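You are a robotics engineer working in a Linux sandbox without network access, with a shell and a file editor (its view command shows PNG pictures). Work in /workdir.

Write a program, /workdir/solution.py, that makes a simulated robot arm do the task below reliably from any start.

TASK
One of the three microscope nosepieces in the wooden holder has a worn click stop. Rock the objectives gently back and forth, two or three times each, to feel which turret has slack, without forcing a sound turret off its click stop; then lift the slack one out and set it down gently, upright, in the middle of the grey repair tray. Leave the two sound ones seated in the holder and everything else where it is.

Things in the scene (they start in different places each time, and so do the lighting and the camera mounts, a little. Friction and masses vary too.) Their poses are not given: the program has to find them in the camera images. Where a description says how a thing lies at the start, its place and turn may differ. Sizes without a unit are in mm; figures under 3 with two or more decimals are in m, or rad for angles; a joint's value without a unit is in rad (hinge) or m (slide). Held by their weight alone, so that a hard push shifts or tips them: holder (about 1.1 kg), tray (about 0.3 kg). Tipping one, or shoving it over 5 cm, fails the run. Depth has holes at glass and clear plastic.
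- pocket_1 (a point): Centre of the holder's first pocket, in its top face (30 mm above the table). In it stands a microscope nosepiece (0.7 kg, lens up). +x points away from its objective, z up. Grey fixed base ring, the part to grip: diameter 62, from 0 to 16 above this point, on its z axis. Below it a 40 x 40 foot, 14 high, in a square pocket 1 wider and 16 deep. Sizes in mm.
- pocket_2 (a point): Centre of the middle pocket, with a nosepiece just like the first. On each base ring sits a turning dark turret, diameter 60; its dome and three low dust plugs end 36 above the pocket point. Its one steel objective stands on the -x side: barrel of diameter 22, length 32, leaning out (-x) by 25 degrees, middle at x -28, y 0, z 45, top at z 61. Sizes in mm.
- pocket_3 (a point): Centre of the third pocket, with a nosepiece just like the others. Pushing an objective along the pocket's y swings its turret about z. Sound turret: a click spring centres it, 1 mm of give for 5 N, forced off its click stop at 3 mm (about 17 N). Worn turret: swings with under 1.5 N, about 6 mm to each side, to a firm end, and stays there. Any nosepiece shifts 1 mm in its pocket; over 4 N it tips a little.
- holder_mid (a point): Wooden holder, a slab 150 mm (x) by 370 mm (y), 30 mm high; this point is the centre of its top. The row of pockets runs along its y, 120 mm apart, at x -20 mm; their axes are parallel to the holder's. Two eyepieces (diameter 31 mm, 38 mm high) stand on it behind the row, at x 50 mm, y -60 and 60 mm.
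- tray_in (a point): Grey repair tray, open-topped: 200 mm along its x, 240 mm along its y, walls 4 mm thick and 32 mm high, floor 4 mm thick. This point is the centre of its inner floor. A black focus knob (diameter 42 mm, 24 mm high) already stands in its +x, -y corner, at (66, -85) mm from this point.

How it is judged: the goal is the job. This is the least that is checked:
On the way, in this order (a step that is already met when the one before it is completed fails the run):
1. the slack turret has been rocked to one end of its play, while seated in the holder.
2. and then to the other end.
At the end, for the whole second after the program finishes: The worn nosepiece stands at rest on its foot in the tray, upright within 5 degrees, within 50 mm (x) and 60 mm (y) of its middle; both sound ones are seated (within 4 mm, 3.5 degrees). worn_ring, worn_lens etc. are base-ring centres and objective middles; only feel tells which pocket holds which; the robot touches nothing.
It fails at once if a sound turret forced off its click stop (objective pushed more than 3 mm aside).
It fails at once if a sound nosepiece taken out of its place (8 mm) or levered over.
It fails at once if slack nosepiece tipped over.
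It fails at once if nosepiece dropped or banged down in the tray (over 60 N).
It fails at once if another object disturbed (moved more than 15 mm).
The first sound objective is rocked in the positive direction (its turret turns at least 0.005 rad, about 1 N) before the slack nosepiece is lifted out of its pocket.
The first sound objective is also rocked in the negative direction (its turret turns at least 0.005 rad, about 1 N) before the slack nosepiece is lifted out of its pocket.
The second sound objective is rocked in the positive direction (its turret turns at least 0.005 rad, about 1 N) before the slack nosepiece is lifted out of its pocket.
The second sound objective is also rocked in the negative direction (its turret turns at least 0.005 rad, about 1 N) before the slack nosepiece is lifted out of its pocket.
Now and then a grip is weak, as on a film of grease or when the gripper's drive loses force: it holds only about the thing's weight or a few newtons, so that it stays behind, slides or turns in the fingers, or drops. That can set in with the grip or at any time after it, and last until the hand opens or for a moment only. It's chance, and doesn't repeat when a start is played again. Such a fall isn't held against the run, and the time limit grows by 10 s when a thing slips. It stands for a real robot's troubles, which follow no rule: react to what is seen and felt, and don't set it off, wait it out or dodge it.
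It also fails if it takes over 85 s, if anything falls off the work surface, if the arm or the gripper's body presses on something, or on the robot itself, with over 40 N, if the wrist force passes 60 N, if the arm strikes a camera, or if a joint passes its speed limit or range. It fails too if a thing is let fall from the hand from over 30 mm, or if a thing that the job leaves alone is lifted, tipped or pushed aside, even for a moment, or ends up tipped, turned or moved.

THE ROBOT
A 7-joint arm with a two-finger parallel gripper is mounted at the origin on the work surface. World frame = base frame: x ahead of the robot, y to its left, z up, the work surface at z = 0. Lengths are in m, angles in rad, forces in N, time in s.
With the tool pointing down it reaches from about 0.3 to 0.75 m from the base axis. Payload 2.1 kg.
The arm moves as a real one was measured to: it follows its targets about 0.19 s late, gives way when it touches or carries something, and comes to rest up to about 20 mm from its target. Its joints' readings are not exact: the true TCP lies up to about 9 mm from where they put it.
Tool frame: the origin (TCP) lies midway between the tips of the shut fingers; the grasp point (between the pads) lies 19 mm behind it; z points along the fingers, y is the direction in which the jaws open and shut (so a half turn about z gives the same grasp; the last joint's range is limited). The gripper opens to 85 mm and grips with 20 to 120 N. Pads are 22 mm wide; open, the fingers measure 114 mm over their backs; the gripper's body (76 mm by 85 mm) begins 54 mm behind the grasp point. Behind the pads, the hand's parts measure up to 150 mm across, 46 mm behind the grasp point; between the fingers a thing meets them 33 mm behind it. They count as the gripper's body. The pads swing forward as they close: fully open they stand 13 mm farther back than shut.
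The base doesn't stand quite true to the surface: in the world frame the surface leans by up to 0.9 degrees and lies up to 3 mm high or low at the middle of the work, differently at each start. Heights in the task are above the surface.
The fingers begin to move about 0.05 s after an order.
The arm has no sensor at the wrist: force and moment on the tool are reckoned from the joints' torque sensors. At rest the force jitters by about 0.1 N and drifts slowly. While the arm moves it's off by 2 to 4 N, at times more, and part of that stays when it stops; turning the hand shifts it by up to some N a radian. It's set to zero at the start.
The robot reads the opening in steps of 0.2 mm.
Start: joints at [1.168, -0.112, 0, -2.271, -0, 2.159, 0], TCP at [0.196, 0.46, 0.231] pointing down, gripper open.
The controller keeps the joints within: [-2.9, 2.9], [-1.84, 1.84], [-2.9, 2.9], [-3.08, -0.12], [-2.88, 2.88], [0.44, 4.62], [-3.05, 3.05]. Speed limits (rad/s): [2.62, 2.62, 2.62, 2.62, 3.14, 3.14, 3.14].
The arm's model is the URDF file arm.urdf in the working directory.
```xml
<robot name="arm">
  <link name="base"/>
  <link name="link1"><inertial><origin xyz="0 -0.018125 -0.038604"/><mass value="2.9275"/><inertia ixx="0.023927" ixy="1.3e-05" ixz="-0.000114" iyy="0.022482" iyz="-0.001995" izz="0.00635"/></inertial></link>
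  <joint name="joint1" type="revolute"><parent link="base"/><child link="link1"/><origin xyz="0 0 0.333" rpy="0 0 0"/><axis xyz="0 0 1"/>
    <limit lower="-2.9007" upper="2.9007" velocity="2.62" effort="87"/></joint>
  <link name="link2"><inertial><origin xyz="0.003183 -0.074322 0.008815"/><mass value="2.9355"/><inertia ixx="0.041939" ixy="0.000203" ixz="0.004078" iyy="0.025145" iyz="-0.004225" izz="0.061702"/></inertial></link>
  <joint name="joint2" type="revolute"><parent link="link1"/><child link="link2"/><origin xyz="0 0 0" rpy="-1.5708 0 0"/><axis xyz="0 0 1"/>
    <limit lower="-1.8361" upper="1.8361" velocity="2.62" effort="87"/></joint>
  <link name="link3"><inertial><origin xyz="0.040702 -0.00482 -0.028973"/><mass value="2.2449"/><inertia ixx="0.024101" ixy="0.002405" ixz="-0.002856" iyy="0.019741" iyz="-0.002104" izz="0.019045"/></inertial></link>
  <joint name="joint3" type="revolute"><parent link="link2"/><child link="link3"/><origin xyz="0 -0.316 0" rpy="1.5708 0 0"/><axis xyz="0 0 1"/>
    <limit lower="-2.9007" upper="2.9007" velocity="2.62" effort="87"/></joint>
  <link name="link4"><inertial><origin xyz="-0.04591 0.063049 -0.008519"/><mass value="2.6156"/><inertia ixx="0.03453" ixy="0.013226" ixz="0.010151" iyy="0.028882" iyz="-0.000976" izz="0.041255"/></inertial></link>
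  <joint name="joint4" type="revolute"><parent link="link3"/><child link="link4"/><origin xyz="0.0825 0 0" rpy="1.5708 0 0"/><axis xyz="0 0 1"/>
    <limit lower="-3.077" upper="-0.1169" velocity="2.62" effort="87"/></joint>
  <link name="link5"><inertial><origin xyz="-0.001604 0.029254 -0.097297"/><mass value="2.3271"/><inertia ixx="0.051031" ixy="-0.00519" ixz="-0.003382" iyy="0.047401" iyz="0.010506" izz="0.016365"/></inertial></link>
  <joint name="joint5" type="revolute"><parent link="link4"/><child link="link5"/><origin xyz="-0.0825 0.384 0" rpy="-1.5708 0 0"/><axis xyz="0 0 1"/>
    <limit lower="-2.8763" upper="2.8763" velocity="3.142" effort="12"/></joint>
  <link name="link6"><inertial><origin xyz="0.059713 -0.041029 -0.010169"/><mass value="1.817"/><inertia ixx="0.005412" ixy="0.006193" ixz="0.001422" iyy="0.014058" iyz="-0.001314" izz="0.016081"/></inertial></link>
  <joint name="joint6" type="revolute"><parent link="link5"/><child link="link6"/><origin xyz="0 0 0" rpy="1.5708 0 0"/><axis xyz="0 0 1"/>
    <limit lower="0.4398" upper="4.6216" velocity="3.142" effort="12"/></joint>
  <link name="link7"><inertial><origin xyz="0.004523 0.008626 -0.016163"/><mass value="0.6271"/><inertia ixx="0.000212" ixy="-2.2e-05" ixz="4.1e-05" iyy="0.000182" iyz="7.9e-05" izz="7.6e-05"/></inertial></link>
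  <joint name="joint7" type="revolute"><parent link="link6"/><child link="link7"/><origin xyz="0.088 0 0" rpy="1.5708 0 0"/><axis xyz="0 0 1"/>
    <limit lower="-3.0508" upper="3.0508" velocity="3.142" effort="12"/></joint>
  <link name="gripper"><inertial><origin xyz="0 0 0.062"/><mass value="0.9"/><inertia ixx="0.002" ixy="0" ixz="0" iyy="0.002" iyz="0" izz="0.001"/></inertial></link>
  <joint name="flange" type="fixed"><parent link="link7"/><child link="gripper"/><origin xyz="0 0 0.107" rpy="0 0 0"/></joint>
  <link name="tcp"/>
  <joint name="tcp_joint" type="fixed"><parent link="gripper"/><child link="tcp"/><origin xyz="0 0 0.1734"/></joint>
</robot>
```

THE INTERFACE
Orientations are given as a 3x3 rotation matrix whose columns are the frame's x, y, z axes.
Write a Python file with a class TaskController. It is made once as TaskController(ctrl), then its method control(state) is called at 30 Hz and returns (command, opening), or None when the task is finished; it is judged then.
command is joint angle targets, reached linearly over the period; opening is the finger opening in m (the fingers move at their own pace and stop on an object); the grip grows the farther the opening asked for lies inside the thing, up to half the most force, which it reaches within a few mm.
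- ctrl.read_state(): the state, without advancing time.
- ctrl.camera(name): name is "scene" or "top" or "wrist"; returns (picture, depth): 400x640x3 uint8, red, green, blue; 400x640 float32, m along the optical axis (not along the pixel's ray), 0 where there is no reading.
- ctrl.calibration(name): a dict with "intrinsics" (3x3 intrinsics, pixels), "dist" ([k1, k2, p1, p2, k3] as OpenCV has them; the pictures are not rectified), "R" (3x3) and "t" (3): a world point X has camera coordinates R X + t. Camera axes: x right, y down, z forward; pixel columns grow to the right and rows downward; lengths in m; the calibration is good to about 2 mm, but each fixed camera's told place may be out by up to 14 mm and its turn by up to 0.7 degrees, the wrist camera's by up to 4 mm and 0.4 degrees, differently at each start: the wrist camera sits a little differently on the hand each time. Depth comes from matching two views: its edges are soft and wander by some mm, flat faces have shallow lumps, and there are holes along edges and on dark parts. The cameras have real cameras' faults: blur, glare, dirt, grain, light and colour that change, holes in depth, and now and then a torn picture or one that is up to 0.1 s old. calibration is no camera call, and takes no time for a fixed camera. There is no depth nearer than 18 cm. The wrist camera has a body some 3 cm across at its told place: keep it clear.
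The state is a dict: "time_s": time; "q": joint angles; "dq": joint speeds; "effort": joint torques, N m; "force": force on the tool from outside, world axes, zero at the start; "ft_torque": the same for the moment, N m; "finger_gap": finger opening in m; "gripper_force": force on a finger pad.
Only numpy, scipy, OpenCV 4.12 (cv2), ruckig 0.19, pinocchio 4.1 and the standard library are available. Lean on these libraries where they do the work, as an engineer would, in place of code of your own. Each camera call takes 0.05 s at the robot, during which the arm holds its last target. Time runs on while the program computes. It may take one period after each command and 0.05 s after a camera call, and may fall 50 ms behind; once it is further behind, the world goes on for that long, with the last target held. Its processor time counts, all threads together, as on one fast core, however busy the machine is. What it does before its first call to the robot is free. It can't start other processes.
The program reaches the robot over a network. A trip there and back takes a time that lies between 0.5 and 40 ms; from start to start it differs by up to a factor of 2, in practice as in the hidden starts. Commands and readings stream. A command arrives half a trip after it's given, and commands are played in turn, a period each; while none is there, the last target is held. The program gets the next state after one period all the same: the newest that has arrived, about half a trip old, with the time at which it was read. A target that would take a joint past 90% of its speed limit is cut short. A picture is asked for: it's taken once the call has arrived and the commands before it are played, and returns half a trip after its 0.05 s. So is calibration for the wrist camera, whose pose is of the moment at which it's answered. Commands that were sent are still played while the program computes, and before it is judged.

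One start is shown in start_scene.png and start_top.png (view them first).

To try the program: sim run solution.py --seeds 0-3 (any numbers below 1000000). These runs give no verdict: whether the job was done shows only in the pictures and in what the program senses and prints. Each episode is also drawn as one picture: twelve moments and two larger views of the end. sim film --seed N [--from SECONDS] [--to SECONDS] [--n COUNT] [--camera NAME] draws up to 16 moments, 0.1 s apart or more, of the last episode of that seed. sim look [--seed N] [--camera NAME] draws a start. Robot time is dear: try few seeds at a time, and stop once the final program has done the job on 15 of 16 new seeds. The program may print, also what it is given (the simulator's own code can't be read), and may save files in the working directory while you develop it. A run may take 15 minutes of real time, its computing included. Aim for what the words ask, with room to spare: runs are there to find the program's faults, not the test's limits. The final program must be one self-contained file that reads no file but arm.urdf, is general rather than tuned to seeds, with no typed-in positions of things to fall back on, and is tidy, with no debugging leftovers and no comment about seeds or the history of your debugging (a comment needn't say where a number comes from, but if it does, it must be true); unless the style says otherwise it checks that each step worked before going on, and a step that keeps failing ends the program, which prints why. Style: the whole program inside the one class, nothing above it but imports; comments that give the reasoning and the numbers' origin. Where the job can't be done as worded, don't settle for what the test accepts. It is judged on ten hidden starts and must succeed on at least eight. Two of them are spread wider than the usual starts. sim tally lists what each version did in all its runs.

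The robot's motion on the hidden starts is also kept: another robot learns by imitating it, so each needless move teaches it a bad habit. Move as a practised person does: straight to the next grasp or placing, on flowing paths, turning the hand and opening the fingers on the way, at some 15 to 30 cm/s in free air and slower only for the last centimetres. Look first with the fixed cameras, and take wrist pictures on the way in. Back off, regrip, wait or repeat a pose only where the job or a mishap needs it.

View /workdir/start_scene.png

View /workdir/start_top.png

```bash
cd /workdir; ls -la; sim --help; sim run --help; sim look --help; sim film --help; nproc; python3 -V; python3 -c "import matplotlib; print(matplotlib.__version__)"
```

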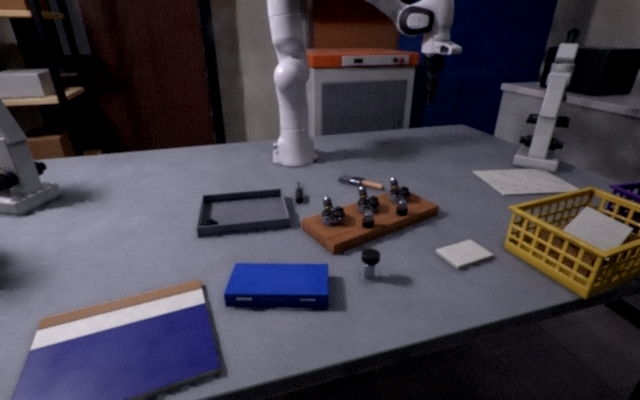

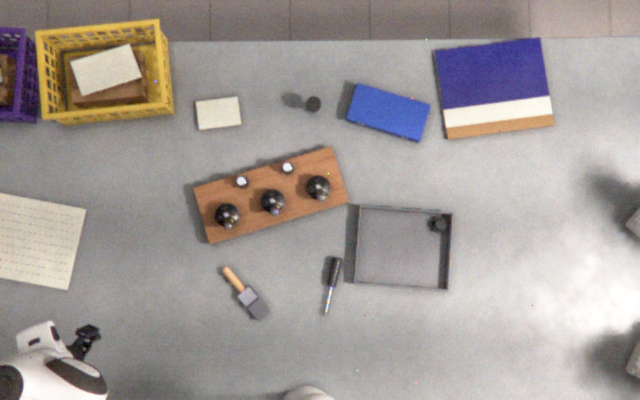

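```text
total 760
drwxr-xr-x  3 agent agent   4096 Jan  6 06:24 .
drwxr-xr-x 23 root  root    4096 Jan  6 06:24 ..
-rw-r--r--  1 agent agent   3548 Jan  1  1970 arm.urdf
drwxr-xr-x  2 agent agent   4096 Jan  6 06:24 pics
-rw-r--r--  1 agent agent 375535 Jan  1  1970 start_scene.png
-rw-r--r--  1 agent agent 382273 Jan  1  1970 start_top.png
usage: sim [-h] {run,look,film,tally} ...

positional arguments:
  {run,look,film,tally}

options:
  -h, --help            show this help message and exit
usage: sim run [-h] [--seeds SEEDS] [--film] program

positional arguments:
  program

options:
  -h, --help     show this help message and exit
  --seeds SEEDS
  --film
usage: sim look [-h] [--seed SEED] [--camera CAMERA]

options:
  -h, --help       show this help message and exit
  --seed SEED
  --camera CAMERA
usage: sim film [-h] [--seed SEED] [--from START] [--to STOP] [--n N]
                [--camera CAMERA]

options:
  -h, --help       show this help message and exit
  --seed SEED
  --from START
  --to STOP
  --n N
  --camera CAMERA
4
Python 3.13.15
Traceback (most recent call last):
  File "<string>", line 1, in <module>
    import matplotlib; print(matplotlib.__version__)
    ^^^^^^^^^^^^^^^^^
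ModuleNotFoundError: No module named 'matplotlib'
```

```bash
cd /workdir; ls pics; for s in 1 2 3 4 5 6; do sim look --seed $s --camera top; done; sim look --seed 1 --camera wrist; ls pics; sim tally
```

```text
picture: /workdir/pics/look_1.png
picture: /workdir/pics/look_2.png
picture: /workdir/pics/look_3.png
picture: /workdir/pics/look_4.png
picture: /workdir/pics/look_5.png
picture: /workdir/pics/look_6.png
picture: /workdir/pics/look_7.png
look_1.png
look_2.png
look_3.png
look_4.png
look_5.png
look_6.png
look_7.png
no runs yet
```

```bash
cd /workdir; python3 -c "
import cv2,numpy as np
im=[cv2.imread(f'pics/look_{i}.png') for i in range(1,8)]
print([i.shape for i in im])
im=[cv2.resize(i,(640,400)) for i in im]+[np.zeros((400,640,3),np.uint8)]
cv2.imwrite('m.png',np.vstack([np.hstack(im[i:i+2]) for i in range(0,8,2)]))"
```

View /workdir/m.png

```text
[(400, 640, 3), (400, 640, 3), (400, 640, 3), (400, 640, 3), (400, 640, 3), (400, 640, 3), (400, 640, 3)]
```

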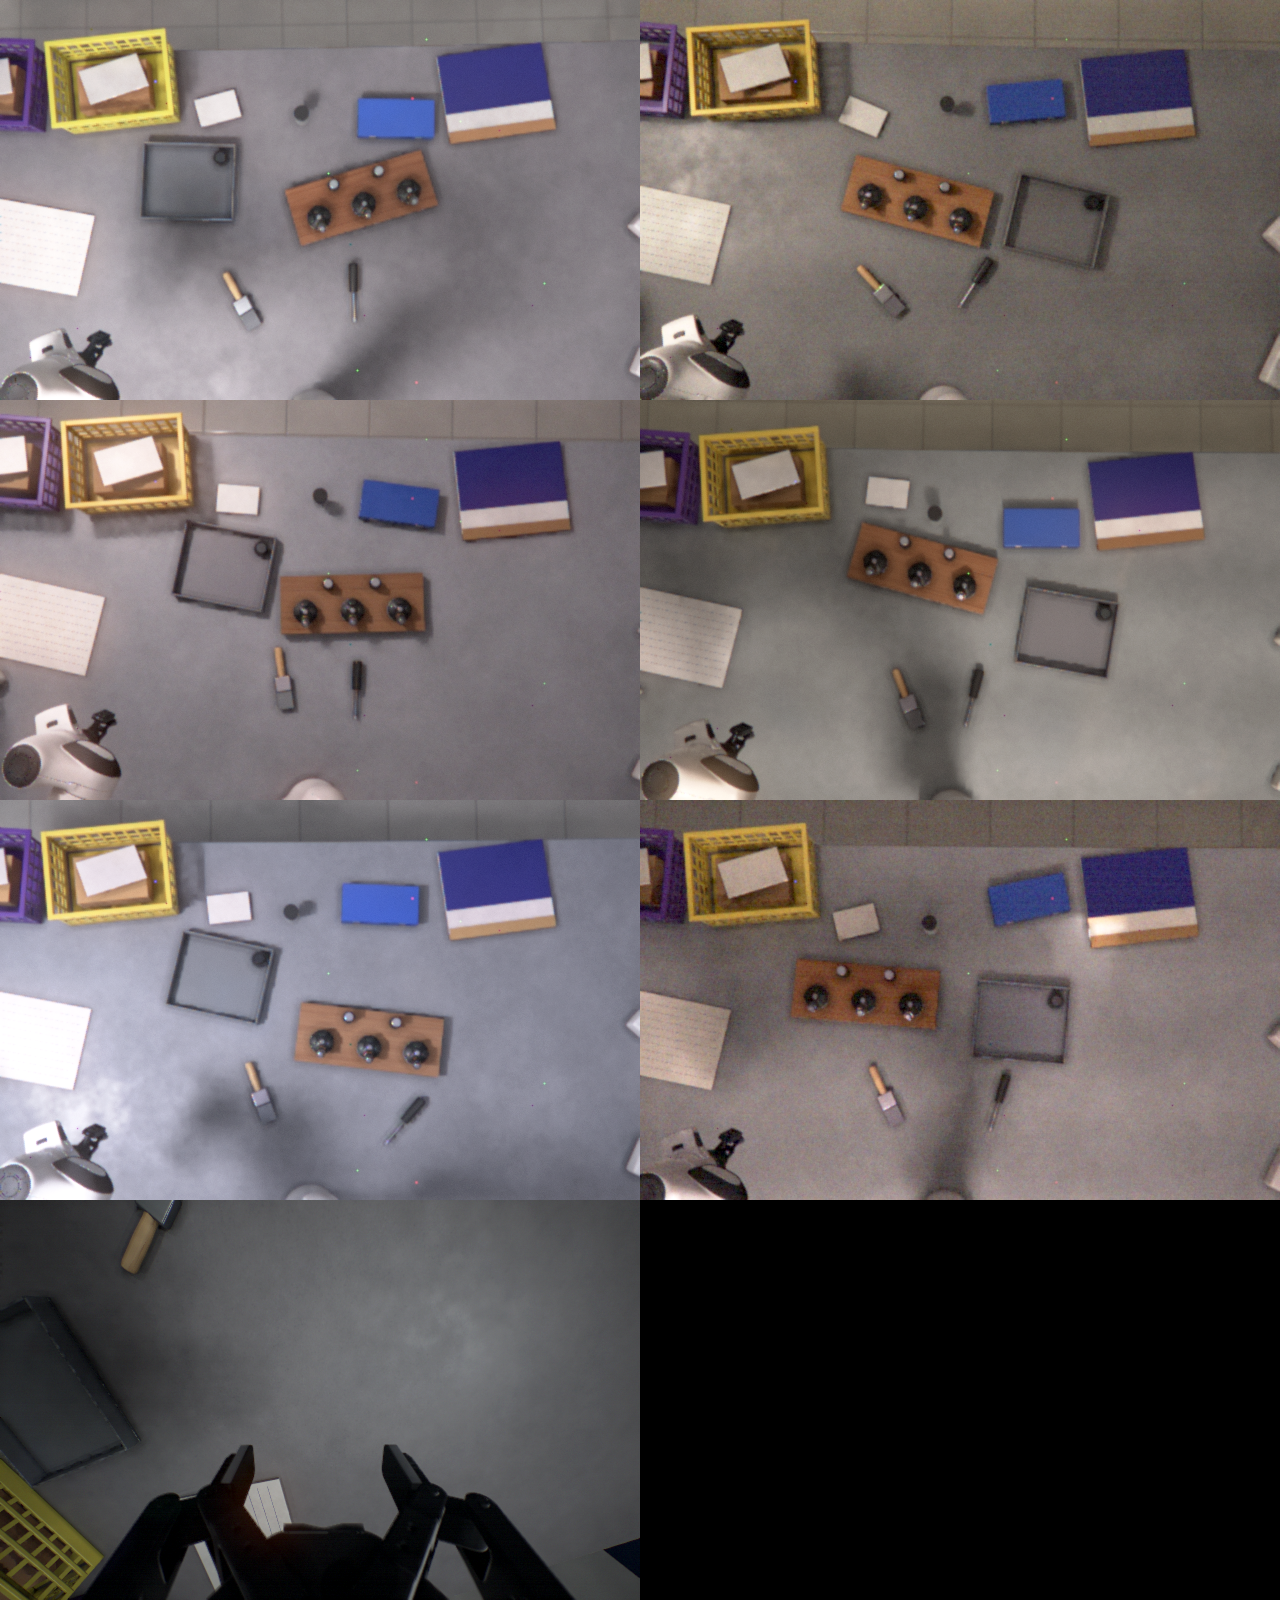

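```bash
mkdir -p /workdir/dev/data; cd /workdir; cat > dev/grab.py <<'E'
import numpy as np, pickle, time
class TaskController:
    def __init__(s,ctrl):
        s.c=ctrl
    def control(s,st):
        d={}
        for n in ('top','scene','wrist'):
            d[n]=(s.c.camera(n),s.c.calibration(n))
        d['st']=st
        pickle.dump(d,open(f'/workdir/dev/data/grab_{time.time_ns()}.pkl','wb'))
        print(st, d['wrist'][1], d['top'][1], d['scene'][1])
        return None
E
time sim run dev/grab.py --seeds 0-7 2>&1 | tail -40; ls dev/data pics
```

```text
           [-0.84704637,  0.29418059, -0.44268524]]), 't': array([-0.12199805, -0.18402682,  1.43575443])}
seed 6: ran (1.54 s)
  peaks (forces smoothed over 0.04 s; joint_speed as a share of its limit): {'wrist_N': 0.04, 'joint_speed': 0.0}
  printed:
    {'time_s': 0.0, 'q': array([ 1.16797866e+00, -1.08766775e-01,  5.83850783e-06, -2.27228851e+00,
           -2.69278602e-05,  2.15903303e+00, -4.19884449e-06]), 'dq': array([-2.33790525e-05, -6.42880628e-04, -4.94480082e-04,  7.54144200e-04,
            5.33368906e-04, -4.00411141e-04,  7.26970861e-05]), 'effort': array([ -0.2940023 , -27.28086694,  -0.42699743,  23.32584065,
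             0.64144775,   2.53068169,   0.0601467 ]), 'force': array([0., 0., 0.]), 'ft_torque': array([0.00574505, 0.00209069, 0.00266459]), 'gripper_force': 0.0, 'finger_gap': 0.085338} {'intrinsics': array([[223.76666667,   0.        , 310.8       ],
           [  0.        , 239.73333333, 195.5       ],
           [  0.        ,   0.        ,   1.        ]]), 'dist': array([0., 0., 0., 0., 0.]), 'R': array([[-9.19662644e-01,  3.92709095e-01,  4.33609034e-04],
           [ 3.73209527e-01,  8.73653065e-01,  3.12161769e-01],
           [ 1.22209942e-01,  2.87245345e-01, -9.50028864e-01]]), 't': array([ 0.00648822, -0.51320264,  0.22352423])} {'intrinsics': array([[605.4,   0. , 328. ],
           [  0. , 605.4, 205. ],
           [  0. ,   0. ,   1. ]]), 'dist': array([0.0334, 0.    , 0.    , 0.    , 0.    ]), 'R': array([[ 0.01365598, -0.99990359,  0.00251676],
           [-0.99798316, -0.01378572, -0.0619643 ],
           [ 0.06199302, -0.0016655 , -0.99807519]]), 't': array([-0.06797176,  0.53893128,  1.5562517 ])} {'intrinsics': array([[358.16666667,   0.        , 320.33333333],
           [  0.        , 358.        , 199.83333333],
           [  0.        ,   0.        ,   1.        ]]), 'dist': array([-0.028 ,  0.0185,  0.    ,  0.    ,  0.    ]), 'R': array([[ 0.32825914,  0.94456854,  0.00601727],
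           [ 0.42446614, -0.14181484, -0.894269  ],
           [-0.84384503,  0.2961061 , -0.44748938]]), 't': array([-0.14121709, -0.18147445,  1.43222756])}
seed 7: ran (1.54 s)
  peaks (forces smoothed over 0.04 s; joint_speed as a share of its limit): {'wrist_N': 0.05, 'joint_speed': 0.0}
  printed:
    {'time_s': 0.0, 'q': array([ 1.16798698e+00, -1.08786270e-01, -3.50454866e-05, -2.27235122e+00,
            1.15853033e-05,  2.15897422e+00, -5.40338036e-06]), 'dq': array([ 8.86250014e-05, -4.53498829e-05,  1.45150895e-03, -3.43621778e-04,
            9.31692159e-04,  1.63308488e-04, -7.46844906e-04]), 'effort': array([  0.07704201, -27.71647806,  -0.0752185 ,  23.20508444,
             0.65084746,   2.45969741,   0.07786537]), 'force': array([0., 0., 0.]), 'ft_torque': array([-0.00701283,  0.00469639,  0.01272281]), 'gripper_force': 0.0, 'finger_gap': 0.085338} {'intrinsics': array([[223.76666667,   0.        , 310.8       ],
           [  0.        , 239.73333333, 195.5       ],
           [  0.        ,   0.        ,   1.        ]]), 'dist': array([0., 0., 0., 0., 0.]), 'R': array([[-9.19648740e-01,  3.92741650e-01,  4.37421478e-04],
           [ 3.73240025e-01,  8.73635804e-01,  3.12173614e-01],
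           [ 1.22221433e-01,  2.87253334e-01, -9.50024970e-01]]), 't': array([ 0.00648473, -0.51319941,  0.22353003])} {'intrinsics': array([[605.4,   0. , 328. ],
           [  0. , 605.4, 205. ],
           [  0. ,   0. ,   1. ]]), 'dist': array([0.0334, 0.    , 0.    , 0.    , 0.    ]), 'R': array([[ 0.03265408, -0.99923038, -0.02173363],
           [-0.99374185, -0.03013526, -0.10755926],
           [ 0.10682153,  0.02510986, -0.99396109]]), 't': array([-0.04865065,  0.53672792,  1.52428258])} {'intrinsics': array([[358.16666667,   0.        , 320.33333333],
           [  0.        , 358.        , 199.83333333],
           [  0.        ,   0.        ,   1.        ]]), 'dist': array([-0.028 ,  0.0185,  0.    ,  0.    ,  0.    ]), 'R': array([[ 0.34343586,  0.93911554, -0.01066803],
           [ 0.40740942, -0.1592055 , -0.89926146],
           [-0.84620882,  0.30449238, -0.4372814 ]]), 't': array([-0.1362872 , -0.1768443 ,  1.40757204])}
8 run
dev/data:
grab_1799216790031977533.pkl
grab_1799216791211914203.pkl
grab_1799216791656788256.pkl
grab_1799216798766118113.pkl
grab_1799216810431382267.pkl
grab_1799216812269459598.pkl
grab_1799216814144819096.pkl
grab_1799216823788008731.pkl

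pics:
look_1.png
look_2.png
look_3.png
look_4.png
look_5.png
look_6.png
look_7.png

real	0m54.212s
user	0m0.095s
sys	0m0.031s
```

```bash
cd /workdir; cat > dev/v1.py <<'E'
import numpy as np,cv2,pickle,glob
def cloud(img,cal):
    rgb,d=img
    u,v=np.meshgrid(np.arange(640.),np.arange(400.))
    n=cv2.undistortPoints(np.dstack([u,v]).reshape(-1,1,2),cal['intrinsics'],cal['dist']).reshape(400,640,2)
    P=np.dstack([n*d[...,None],d])
    return (P-cal['t'])@cal['R']
if __name__=='__main__':
  rows=[]
  for f in sorted(glob.glob('dev/data/grab*'))[:4]:
    D=pickle.load(open(f,'rb')); r=[]
    for n in('top','scene'):
        P=cloud(*D[n]); z=np.clip((P[...,2]+.02)/.11,0,1); c=cv2.applyColorMap((z*255).astype(np.uint8),cv2.COLORMAP_TURBO); c[D[n][0][1]==0]=0
        r.append(cv2.resize(c[90:340,120:520],None,fx=2,fy=2,interpolation=0))
    rows.append(np.hstack(r))
  cv2.imwrite('m.png',np.vstack(rows))
  import pinocchio as pin
  m=pin.buildModelFromUrdf('arm.urdf');d=m.createData();pin.framesForwardKinematics(m,d,D['st']['q']);T=d.oMf[m.getFrameId('tcp')];print(T)
  c=D['wrist'][1];print(T.rotation.T@c['R'].T, T.rotation.T@(-c['R'].T@c['t']-T.translation))
E
python3 dev/v1.py
```

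View /workdir/m.png

```text
  R =
    0.392015     0.919957  -0.00178681
    0.919948    -0.392019  -0.00418236
 -0.00454806 -4.22644e-06     -0.99999
  p = 0.195603  0.45908 0.229215

[[ 7.58280154e-04  9.48596269e-01  3.16487826e-01]
 [-9.99999618e-01  8.56555674e-04 -1.71398857e-04]
 [-4.33677759e-04 -3.16487575e-01  9.48596556e-01]] [-0.08189505  0.00699    -0.14297423]
```

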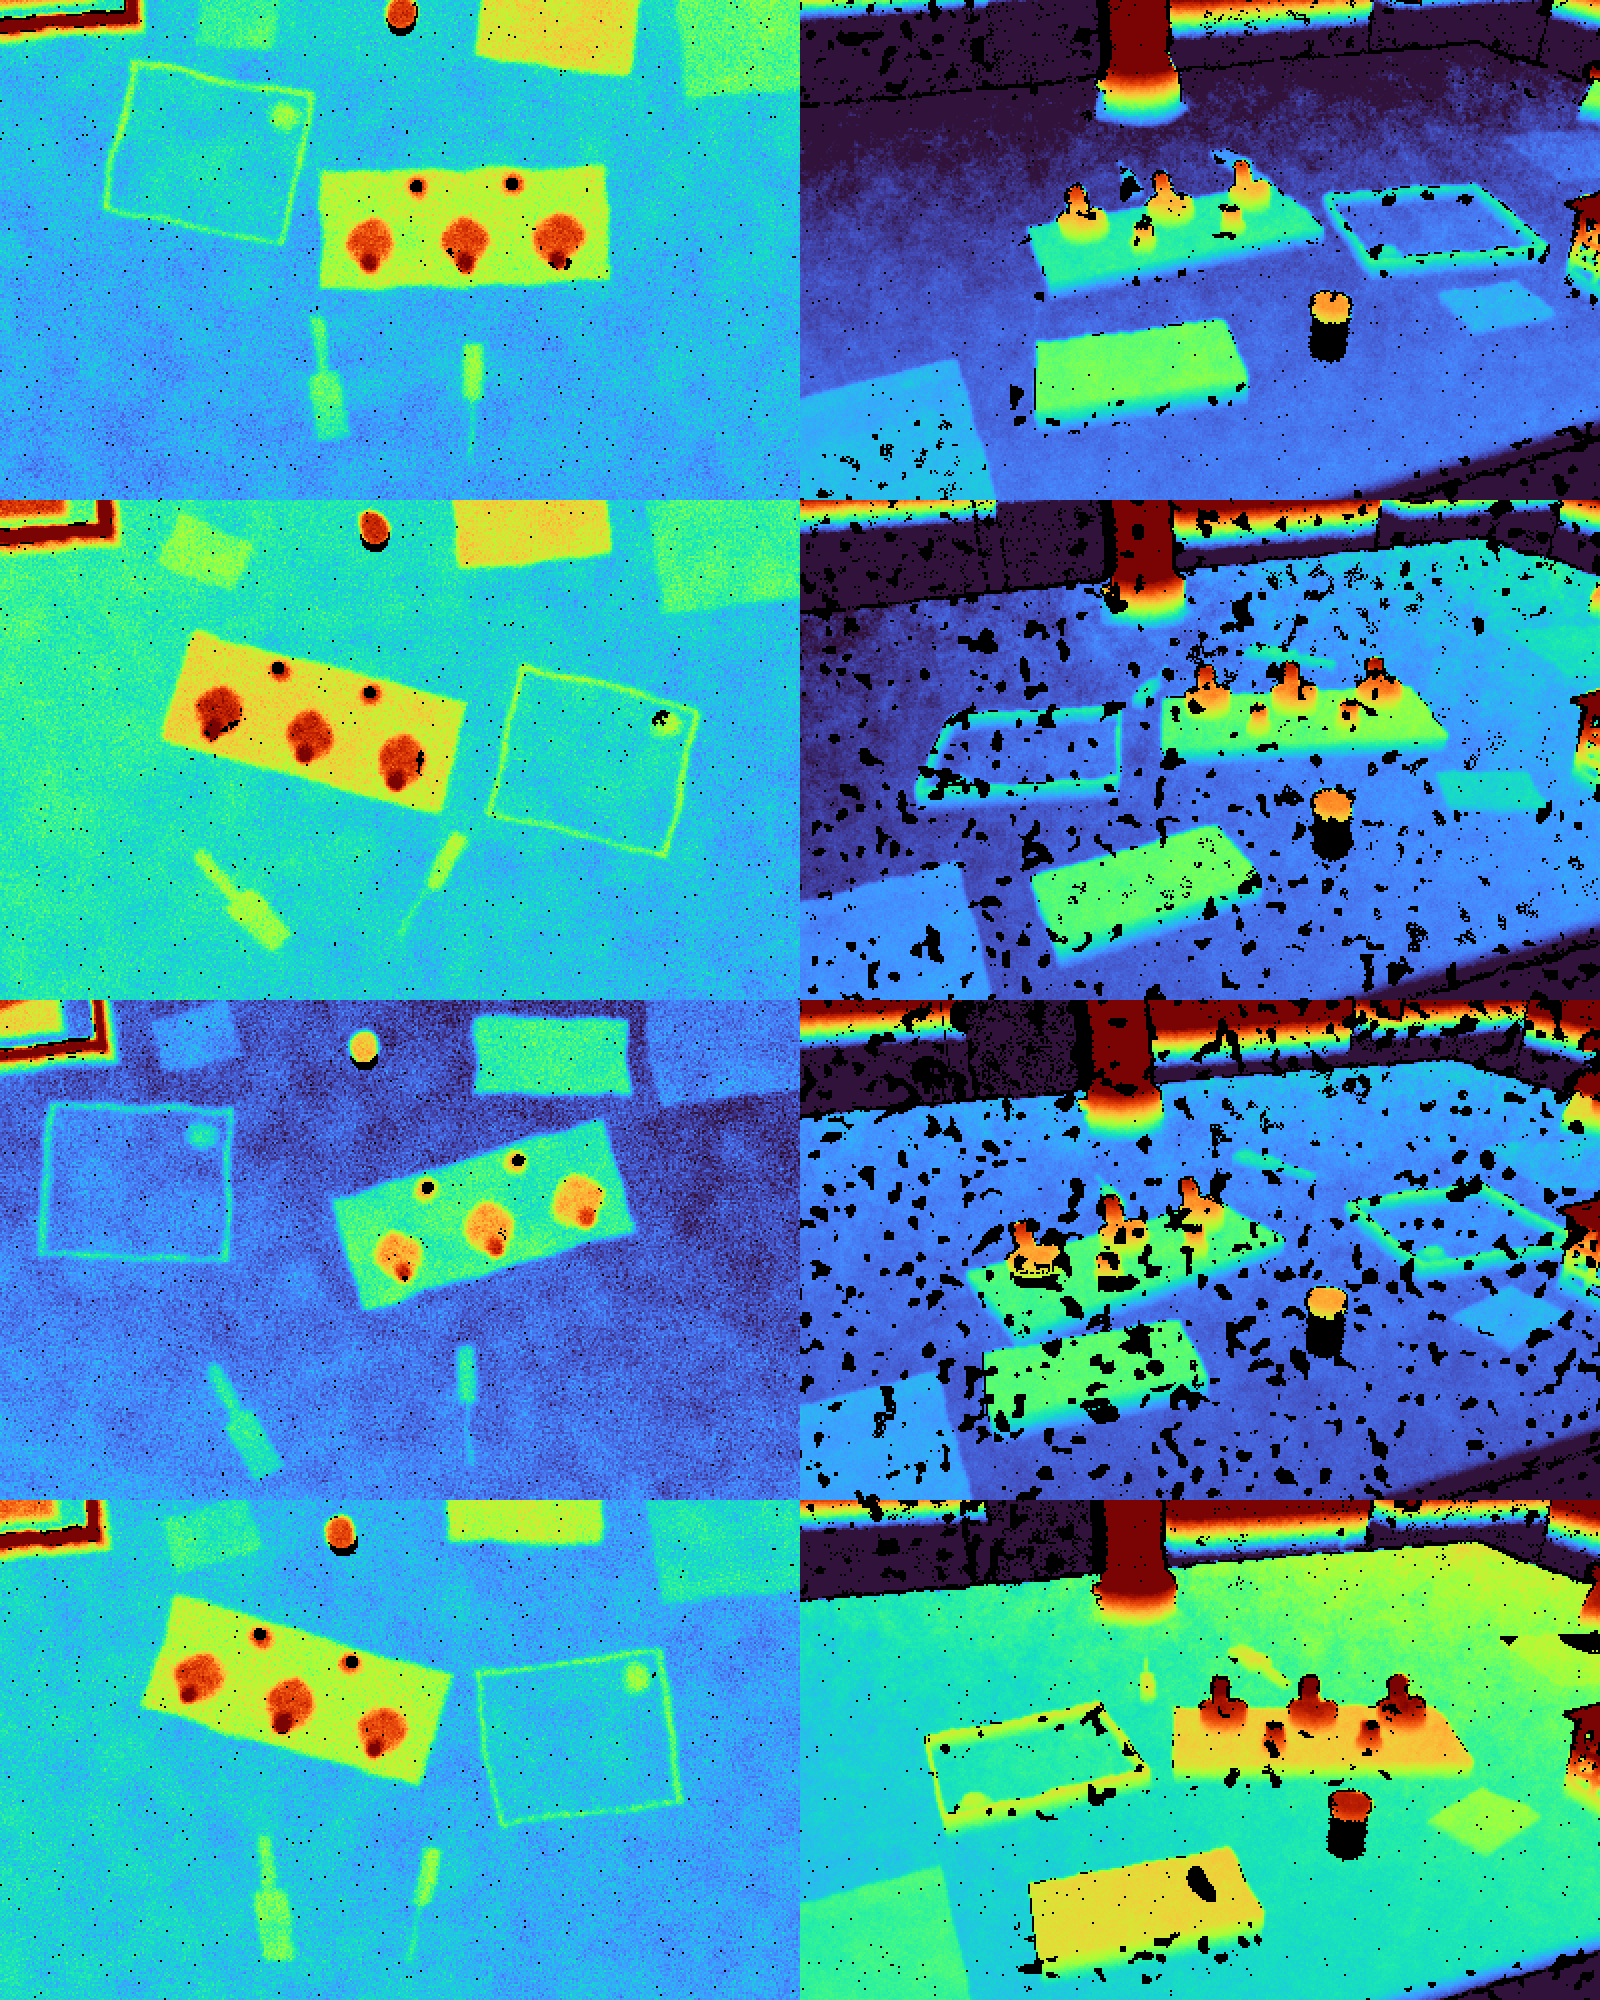

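```bash
cd /workdir; cat > dev/base.py <<'E'
import numpy as np, cv2, pinocchio as pin, pickle, time
from scipy.optimize import least_squares
from scipy.special import expit
class Base:
    DT=1/30
    def __init__(s,ctrl):
        s.ctrl=ctrl
        s.model=pin.buildModelFromUrdf('/workdir/arm.urdf'); s.data=s.model.createData(); s.tcp=s.model.getFrameId('tcp')
        s.rays={}
        s.log=[];s.pics=[]
        s.job=s.run()
        s.opening=.085
    def control(s,st):
        s.st=st
        try: q=next(s.job)
        except StopIteration:
            pickle.dump((s.log,s.pics),open(f'/workdir/dev/data/run_{time.time_ns()}.pkl','wb')); return None
        s.log.append(dict(st,cmd=q.copy(),op=s.opening,tag=getattr(s,'tag','')))
        return q,s.opening
    def fk(s,q):
        pin.framesForwardKinematics(s.model,s.data,q); T=s.data.oMf[s.tcp]; return T.translation.copy(),T.rotation.copy()
    def jac(s,q): return pin.computeFrameJacobian(s.model,s.data,q,s.tcp,pin.LOCAL_WORLD_ALIGNED)
    def ik(s,p,R,q):
        q=q.copy()
        for i in range(20):
            p0,R0=s.fk(q); e=np.r_[p-p0,pin.log3(R@R0.T)]
            if np.abs(e).max()<1e-5: break
            k=[0,1,3,4,5,6]
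            q[k]+=np.linalg.solve(s.jac(q)[:,k],e)
        return q
    @staticmethod
    def down(yaw):
        c,n=np.cos(yaw),np.sin(yaw); return np.array([[c,n,0],[n,-c,0],[0,0,-1.]])
    def cloud(s,name,depth,cal):
        if name not in s.rays:
            uv=np.dstack(np.meshgrid(np.arange(640.),np.arange(400.))).reshape(-1,1,2)
            n=cv2.undistortPoints(uv,cal['intrinsics'],cal['dist']).reshape(400,640,2)
            s.rays[name]=np.dstack([n,np.ones((400,640))]).astype(np.float32)
        return (s.rays[name]*depth[...,None]-cal['t'])@cal['R']
    @staticmethod
    def plane(P,tols=(.02,.01,.006,.004)):
        A=np.c_[P[:,:2],np.ones(len(P))]; c=np.array([0,0,np.median(P[:,2])])
        for tol in tols:
            k=np.abs(P[:,2]-A@c)<tol; c=np.linalg.lstsq(A[k],P[k,2],rcond=None)[0]
        return c
    @staticmethod
    def holder_h(x,y,w):
        ins=lambda d: expit(d/w)
        h=.03*ins(.075-abs(x))*ins(.185-abs(y))
        yy=y-np.clip(np.round(y/.12),-1,1)*.12
        h=h+.032*ins(.031-np.hypot(x+.02,yy))+.02*ins(.011-np.hypot(x+.052,yy))
        return h+.03*ins(.0155-np.hypot(x-.05,abs(y)-.06))
    @staticmethod
    def tray_h(x,y,w):
        d=np.maximum(abs(x)-.098,abs(y)-.118)
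        return .004*expit(-d/w)+.016*np.exp(-(d/(2*w))**2)
    def survey(s,depth,cal):
        P=s.cloud('top',depth,cal)[depth>0]
        P=P[(P[:,0]>.15)&(P[:,0]<.9)&(abs(P[:,1])<.6)]
        c=s.plane(P[::7]); h=P[:,2]-P[:,:2]@c[:2]-c[2]
        C=.005; ij=((P[:,:2]-[.15,-.6])/C).astype(int); idx=ij[:,0]*240+ij[:,1]
        n=np.bincount(idx,minlength=150*240); H=(np.bincount(idx,np.clip(h,-.01,.1),150*240)/np.maximum(n,1)).reshape(150,240).astype(np.float32)
        out=[]
        for f,half,span in((s.holder_h,(.095,.205),np.pi),(s.tray_h,(.115,.135),np.pi/2)):
            r=int(np.hypot(*half)/C); g=np.mgrid[-r:r+1,-r:r+1]*C; best=(-9,)
            Hp=cv2.copyMakeBorder(H if f==s.holder_h else np.minimum(H,.02),r,r,r,r,cv2.BORDER_CONSTANT,value=0)
            for a in np.arange(-span,span,np.radians(5)):
                x=g[0]*np.cos(a)+g[1]*np.sin(a); y=-g[0]*np.sin(a)+g[1]*np.cos(a)
                m=(abs(x)<half[0])&(abs(y)<half[1])
                T=f(x,y,.004); T=np.where(m,T-T[m].mean(),0).astype(np.float32)
                sc=cv2.matchTemplate(Hp,T,cv2.TM_CCORR)/(T*T).sum()
                i,j=np.unravel_index(sc.argmax(),sc.shape)
                if sc[i,j]>best[0]: best=(sc[i,j],.15+(i+.5)*C,-.6+(j+.5)*C,a)
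            def loc(p,Q):
                d=Q[:,:2]-p[:2]; return d[:,0]*np.cos(p[2])+d[:,1]*np.sin(p[2]),-d[:,0]*np.sin(p[2])+d[:,1]*np.cos(p[2])
            p=np.array(best[1:]); x,y=loc(p,P); k=(abs(x)<half[0])&(abs(y)<half[1]); Q=P[k][::2];hq=h[k][::2]
            r=least_squares(lambda p:f(*loc(p,Q),.003)-hq,p,loss='soft_l1',f_scale=.005,max_nfev=15)
            out.append((r.x,best[0],np.corrcoef(r.fun+hq,hq)[0,1]))
            if f==s.holder_h:
                gx,gy=np.mgrid[:150,:240]; x,y=loc(r.x,np.c_[.15+(gx.ravel()+.5)*C,-.6+(gy.ravel()+.5)*C]); H[((abs(x)<.085)&(abs(y)<.195)).reshape(H.shape)]=0
        return out,c
E
cat > dev/t1.py <<'E'
import sys,glob;sys.path.insert(0,'dev')
from base import *
class B(Base):
    def run(s): yield
b=B(None)
for f in sorted(glob.glob('dev/data/grab*')):
    D=pickle.load(open(f,'rb'));t=time.process_time();o,c=b.survey(D['top'][0][1],D['top'][1]);print(time.process_time()-t,[(a.round(3),round(float(x),2),round(y,2)) for a,x,y in o],c.round(3))
E
python3 dev/t1.py
```

```text
0.6256620700000002 [(array([ 0.523, -0.099,  0.049]), 0.99, np.float64(0.96)), (array([ 0.613,  0.238, -0.181]), 0.78, np.float64(0.6))] [ 0.016 -0.003  0.   ]
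0.5420905999999999 [(array([ 0.555,  0.079, -0.248]), 1.0, np.float64(0.97)), (array([ 0.51 , -0.284, -0.221]), 0.71, np.float64(0.63))] [0.01  0.012 0.01 ]
0.4882770599999997 [(array([ 0.546, -0.116,  0.277]), 1.01, np.float64(0.96)), (array([ 0.598,  0.337, -0.051]), 0.81, np.float64(0.62))] [-0.014  0.008  0.001]
0.5292195400000002 [(array([ 0.595,  0.099, -0.299]), 0.99, np.float64(0.97)), (array([ 0.53 , -0.262,  0.114]), 0.72, np.float64(0.61))] [-0.001  0.009  0.009]
0.5157220599999999 [(array([ 0.636,  0.093, -0.259]), 0.98, np.float64(0.96)), (array([ 0.468, -0.288, -0.17 ]), 0.84, np.float64(0.63))] [-0.008 -0.001 -0.007]
0.5337485610000003 [(array([ 0.567,  0.204, -0.07 ]), 1.01, np.float64(0.96)), (array([ 0.498, -0.198, -0.073]), 0.75, np.float64(0.63))] [-0.007 -0.004  0.013]
0.5202517909999997 [(array([ 0.434, -0.156, -0.138]), 0.98, np.float64(0.96)), (array([ 0.606,  0.229, -0.243]), 0.8, np.float64(0.65))] [ 0.001  0.013 -0.007]
0.47129388100000025 [(array([ 0.57 , -0.258, -0.157]), 1.01, np.float64(0.96)), (array([0.487, 0.176, 0.164]), 0.78, np.float64(0.6))] [ 0.019  0.011 -0.008]
```

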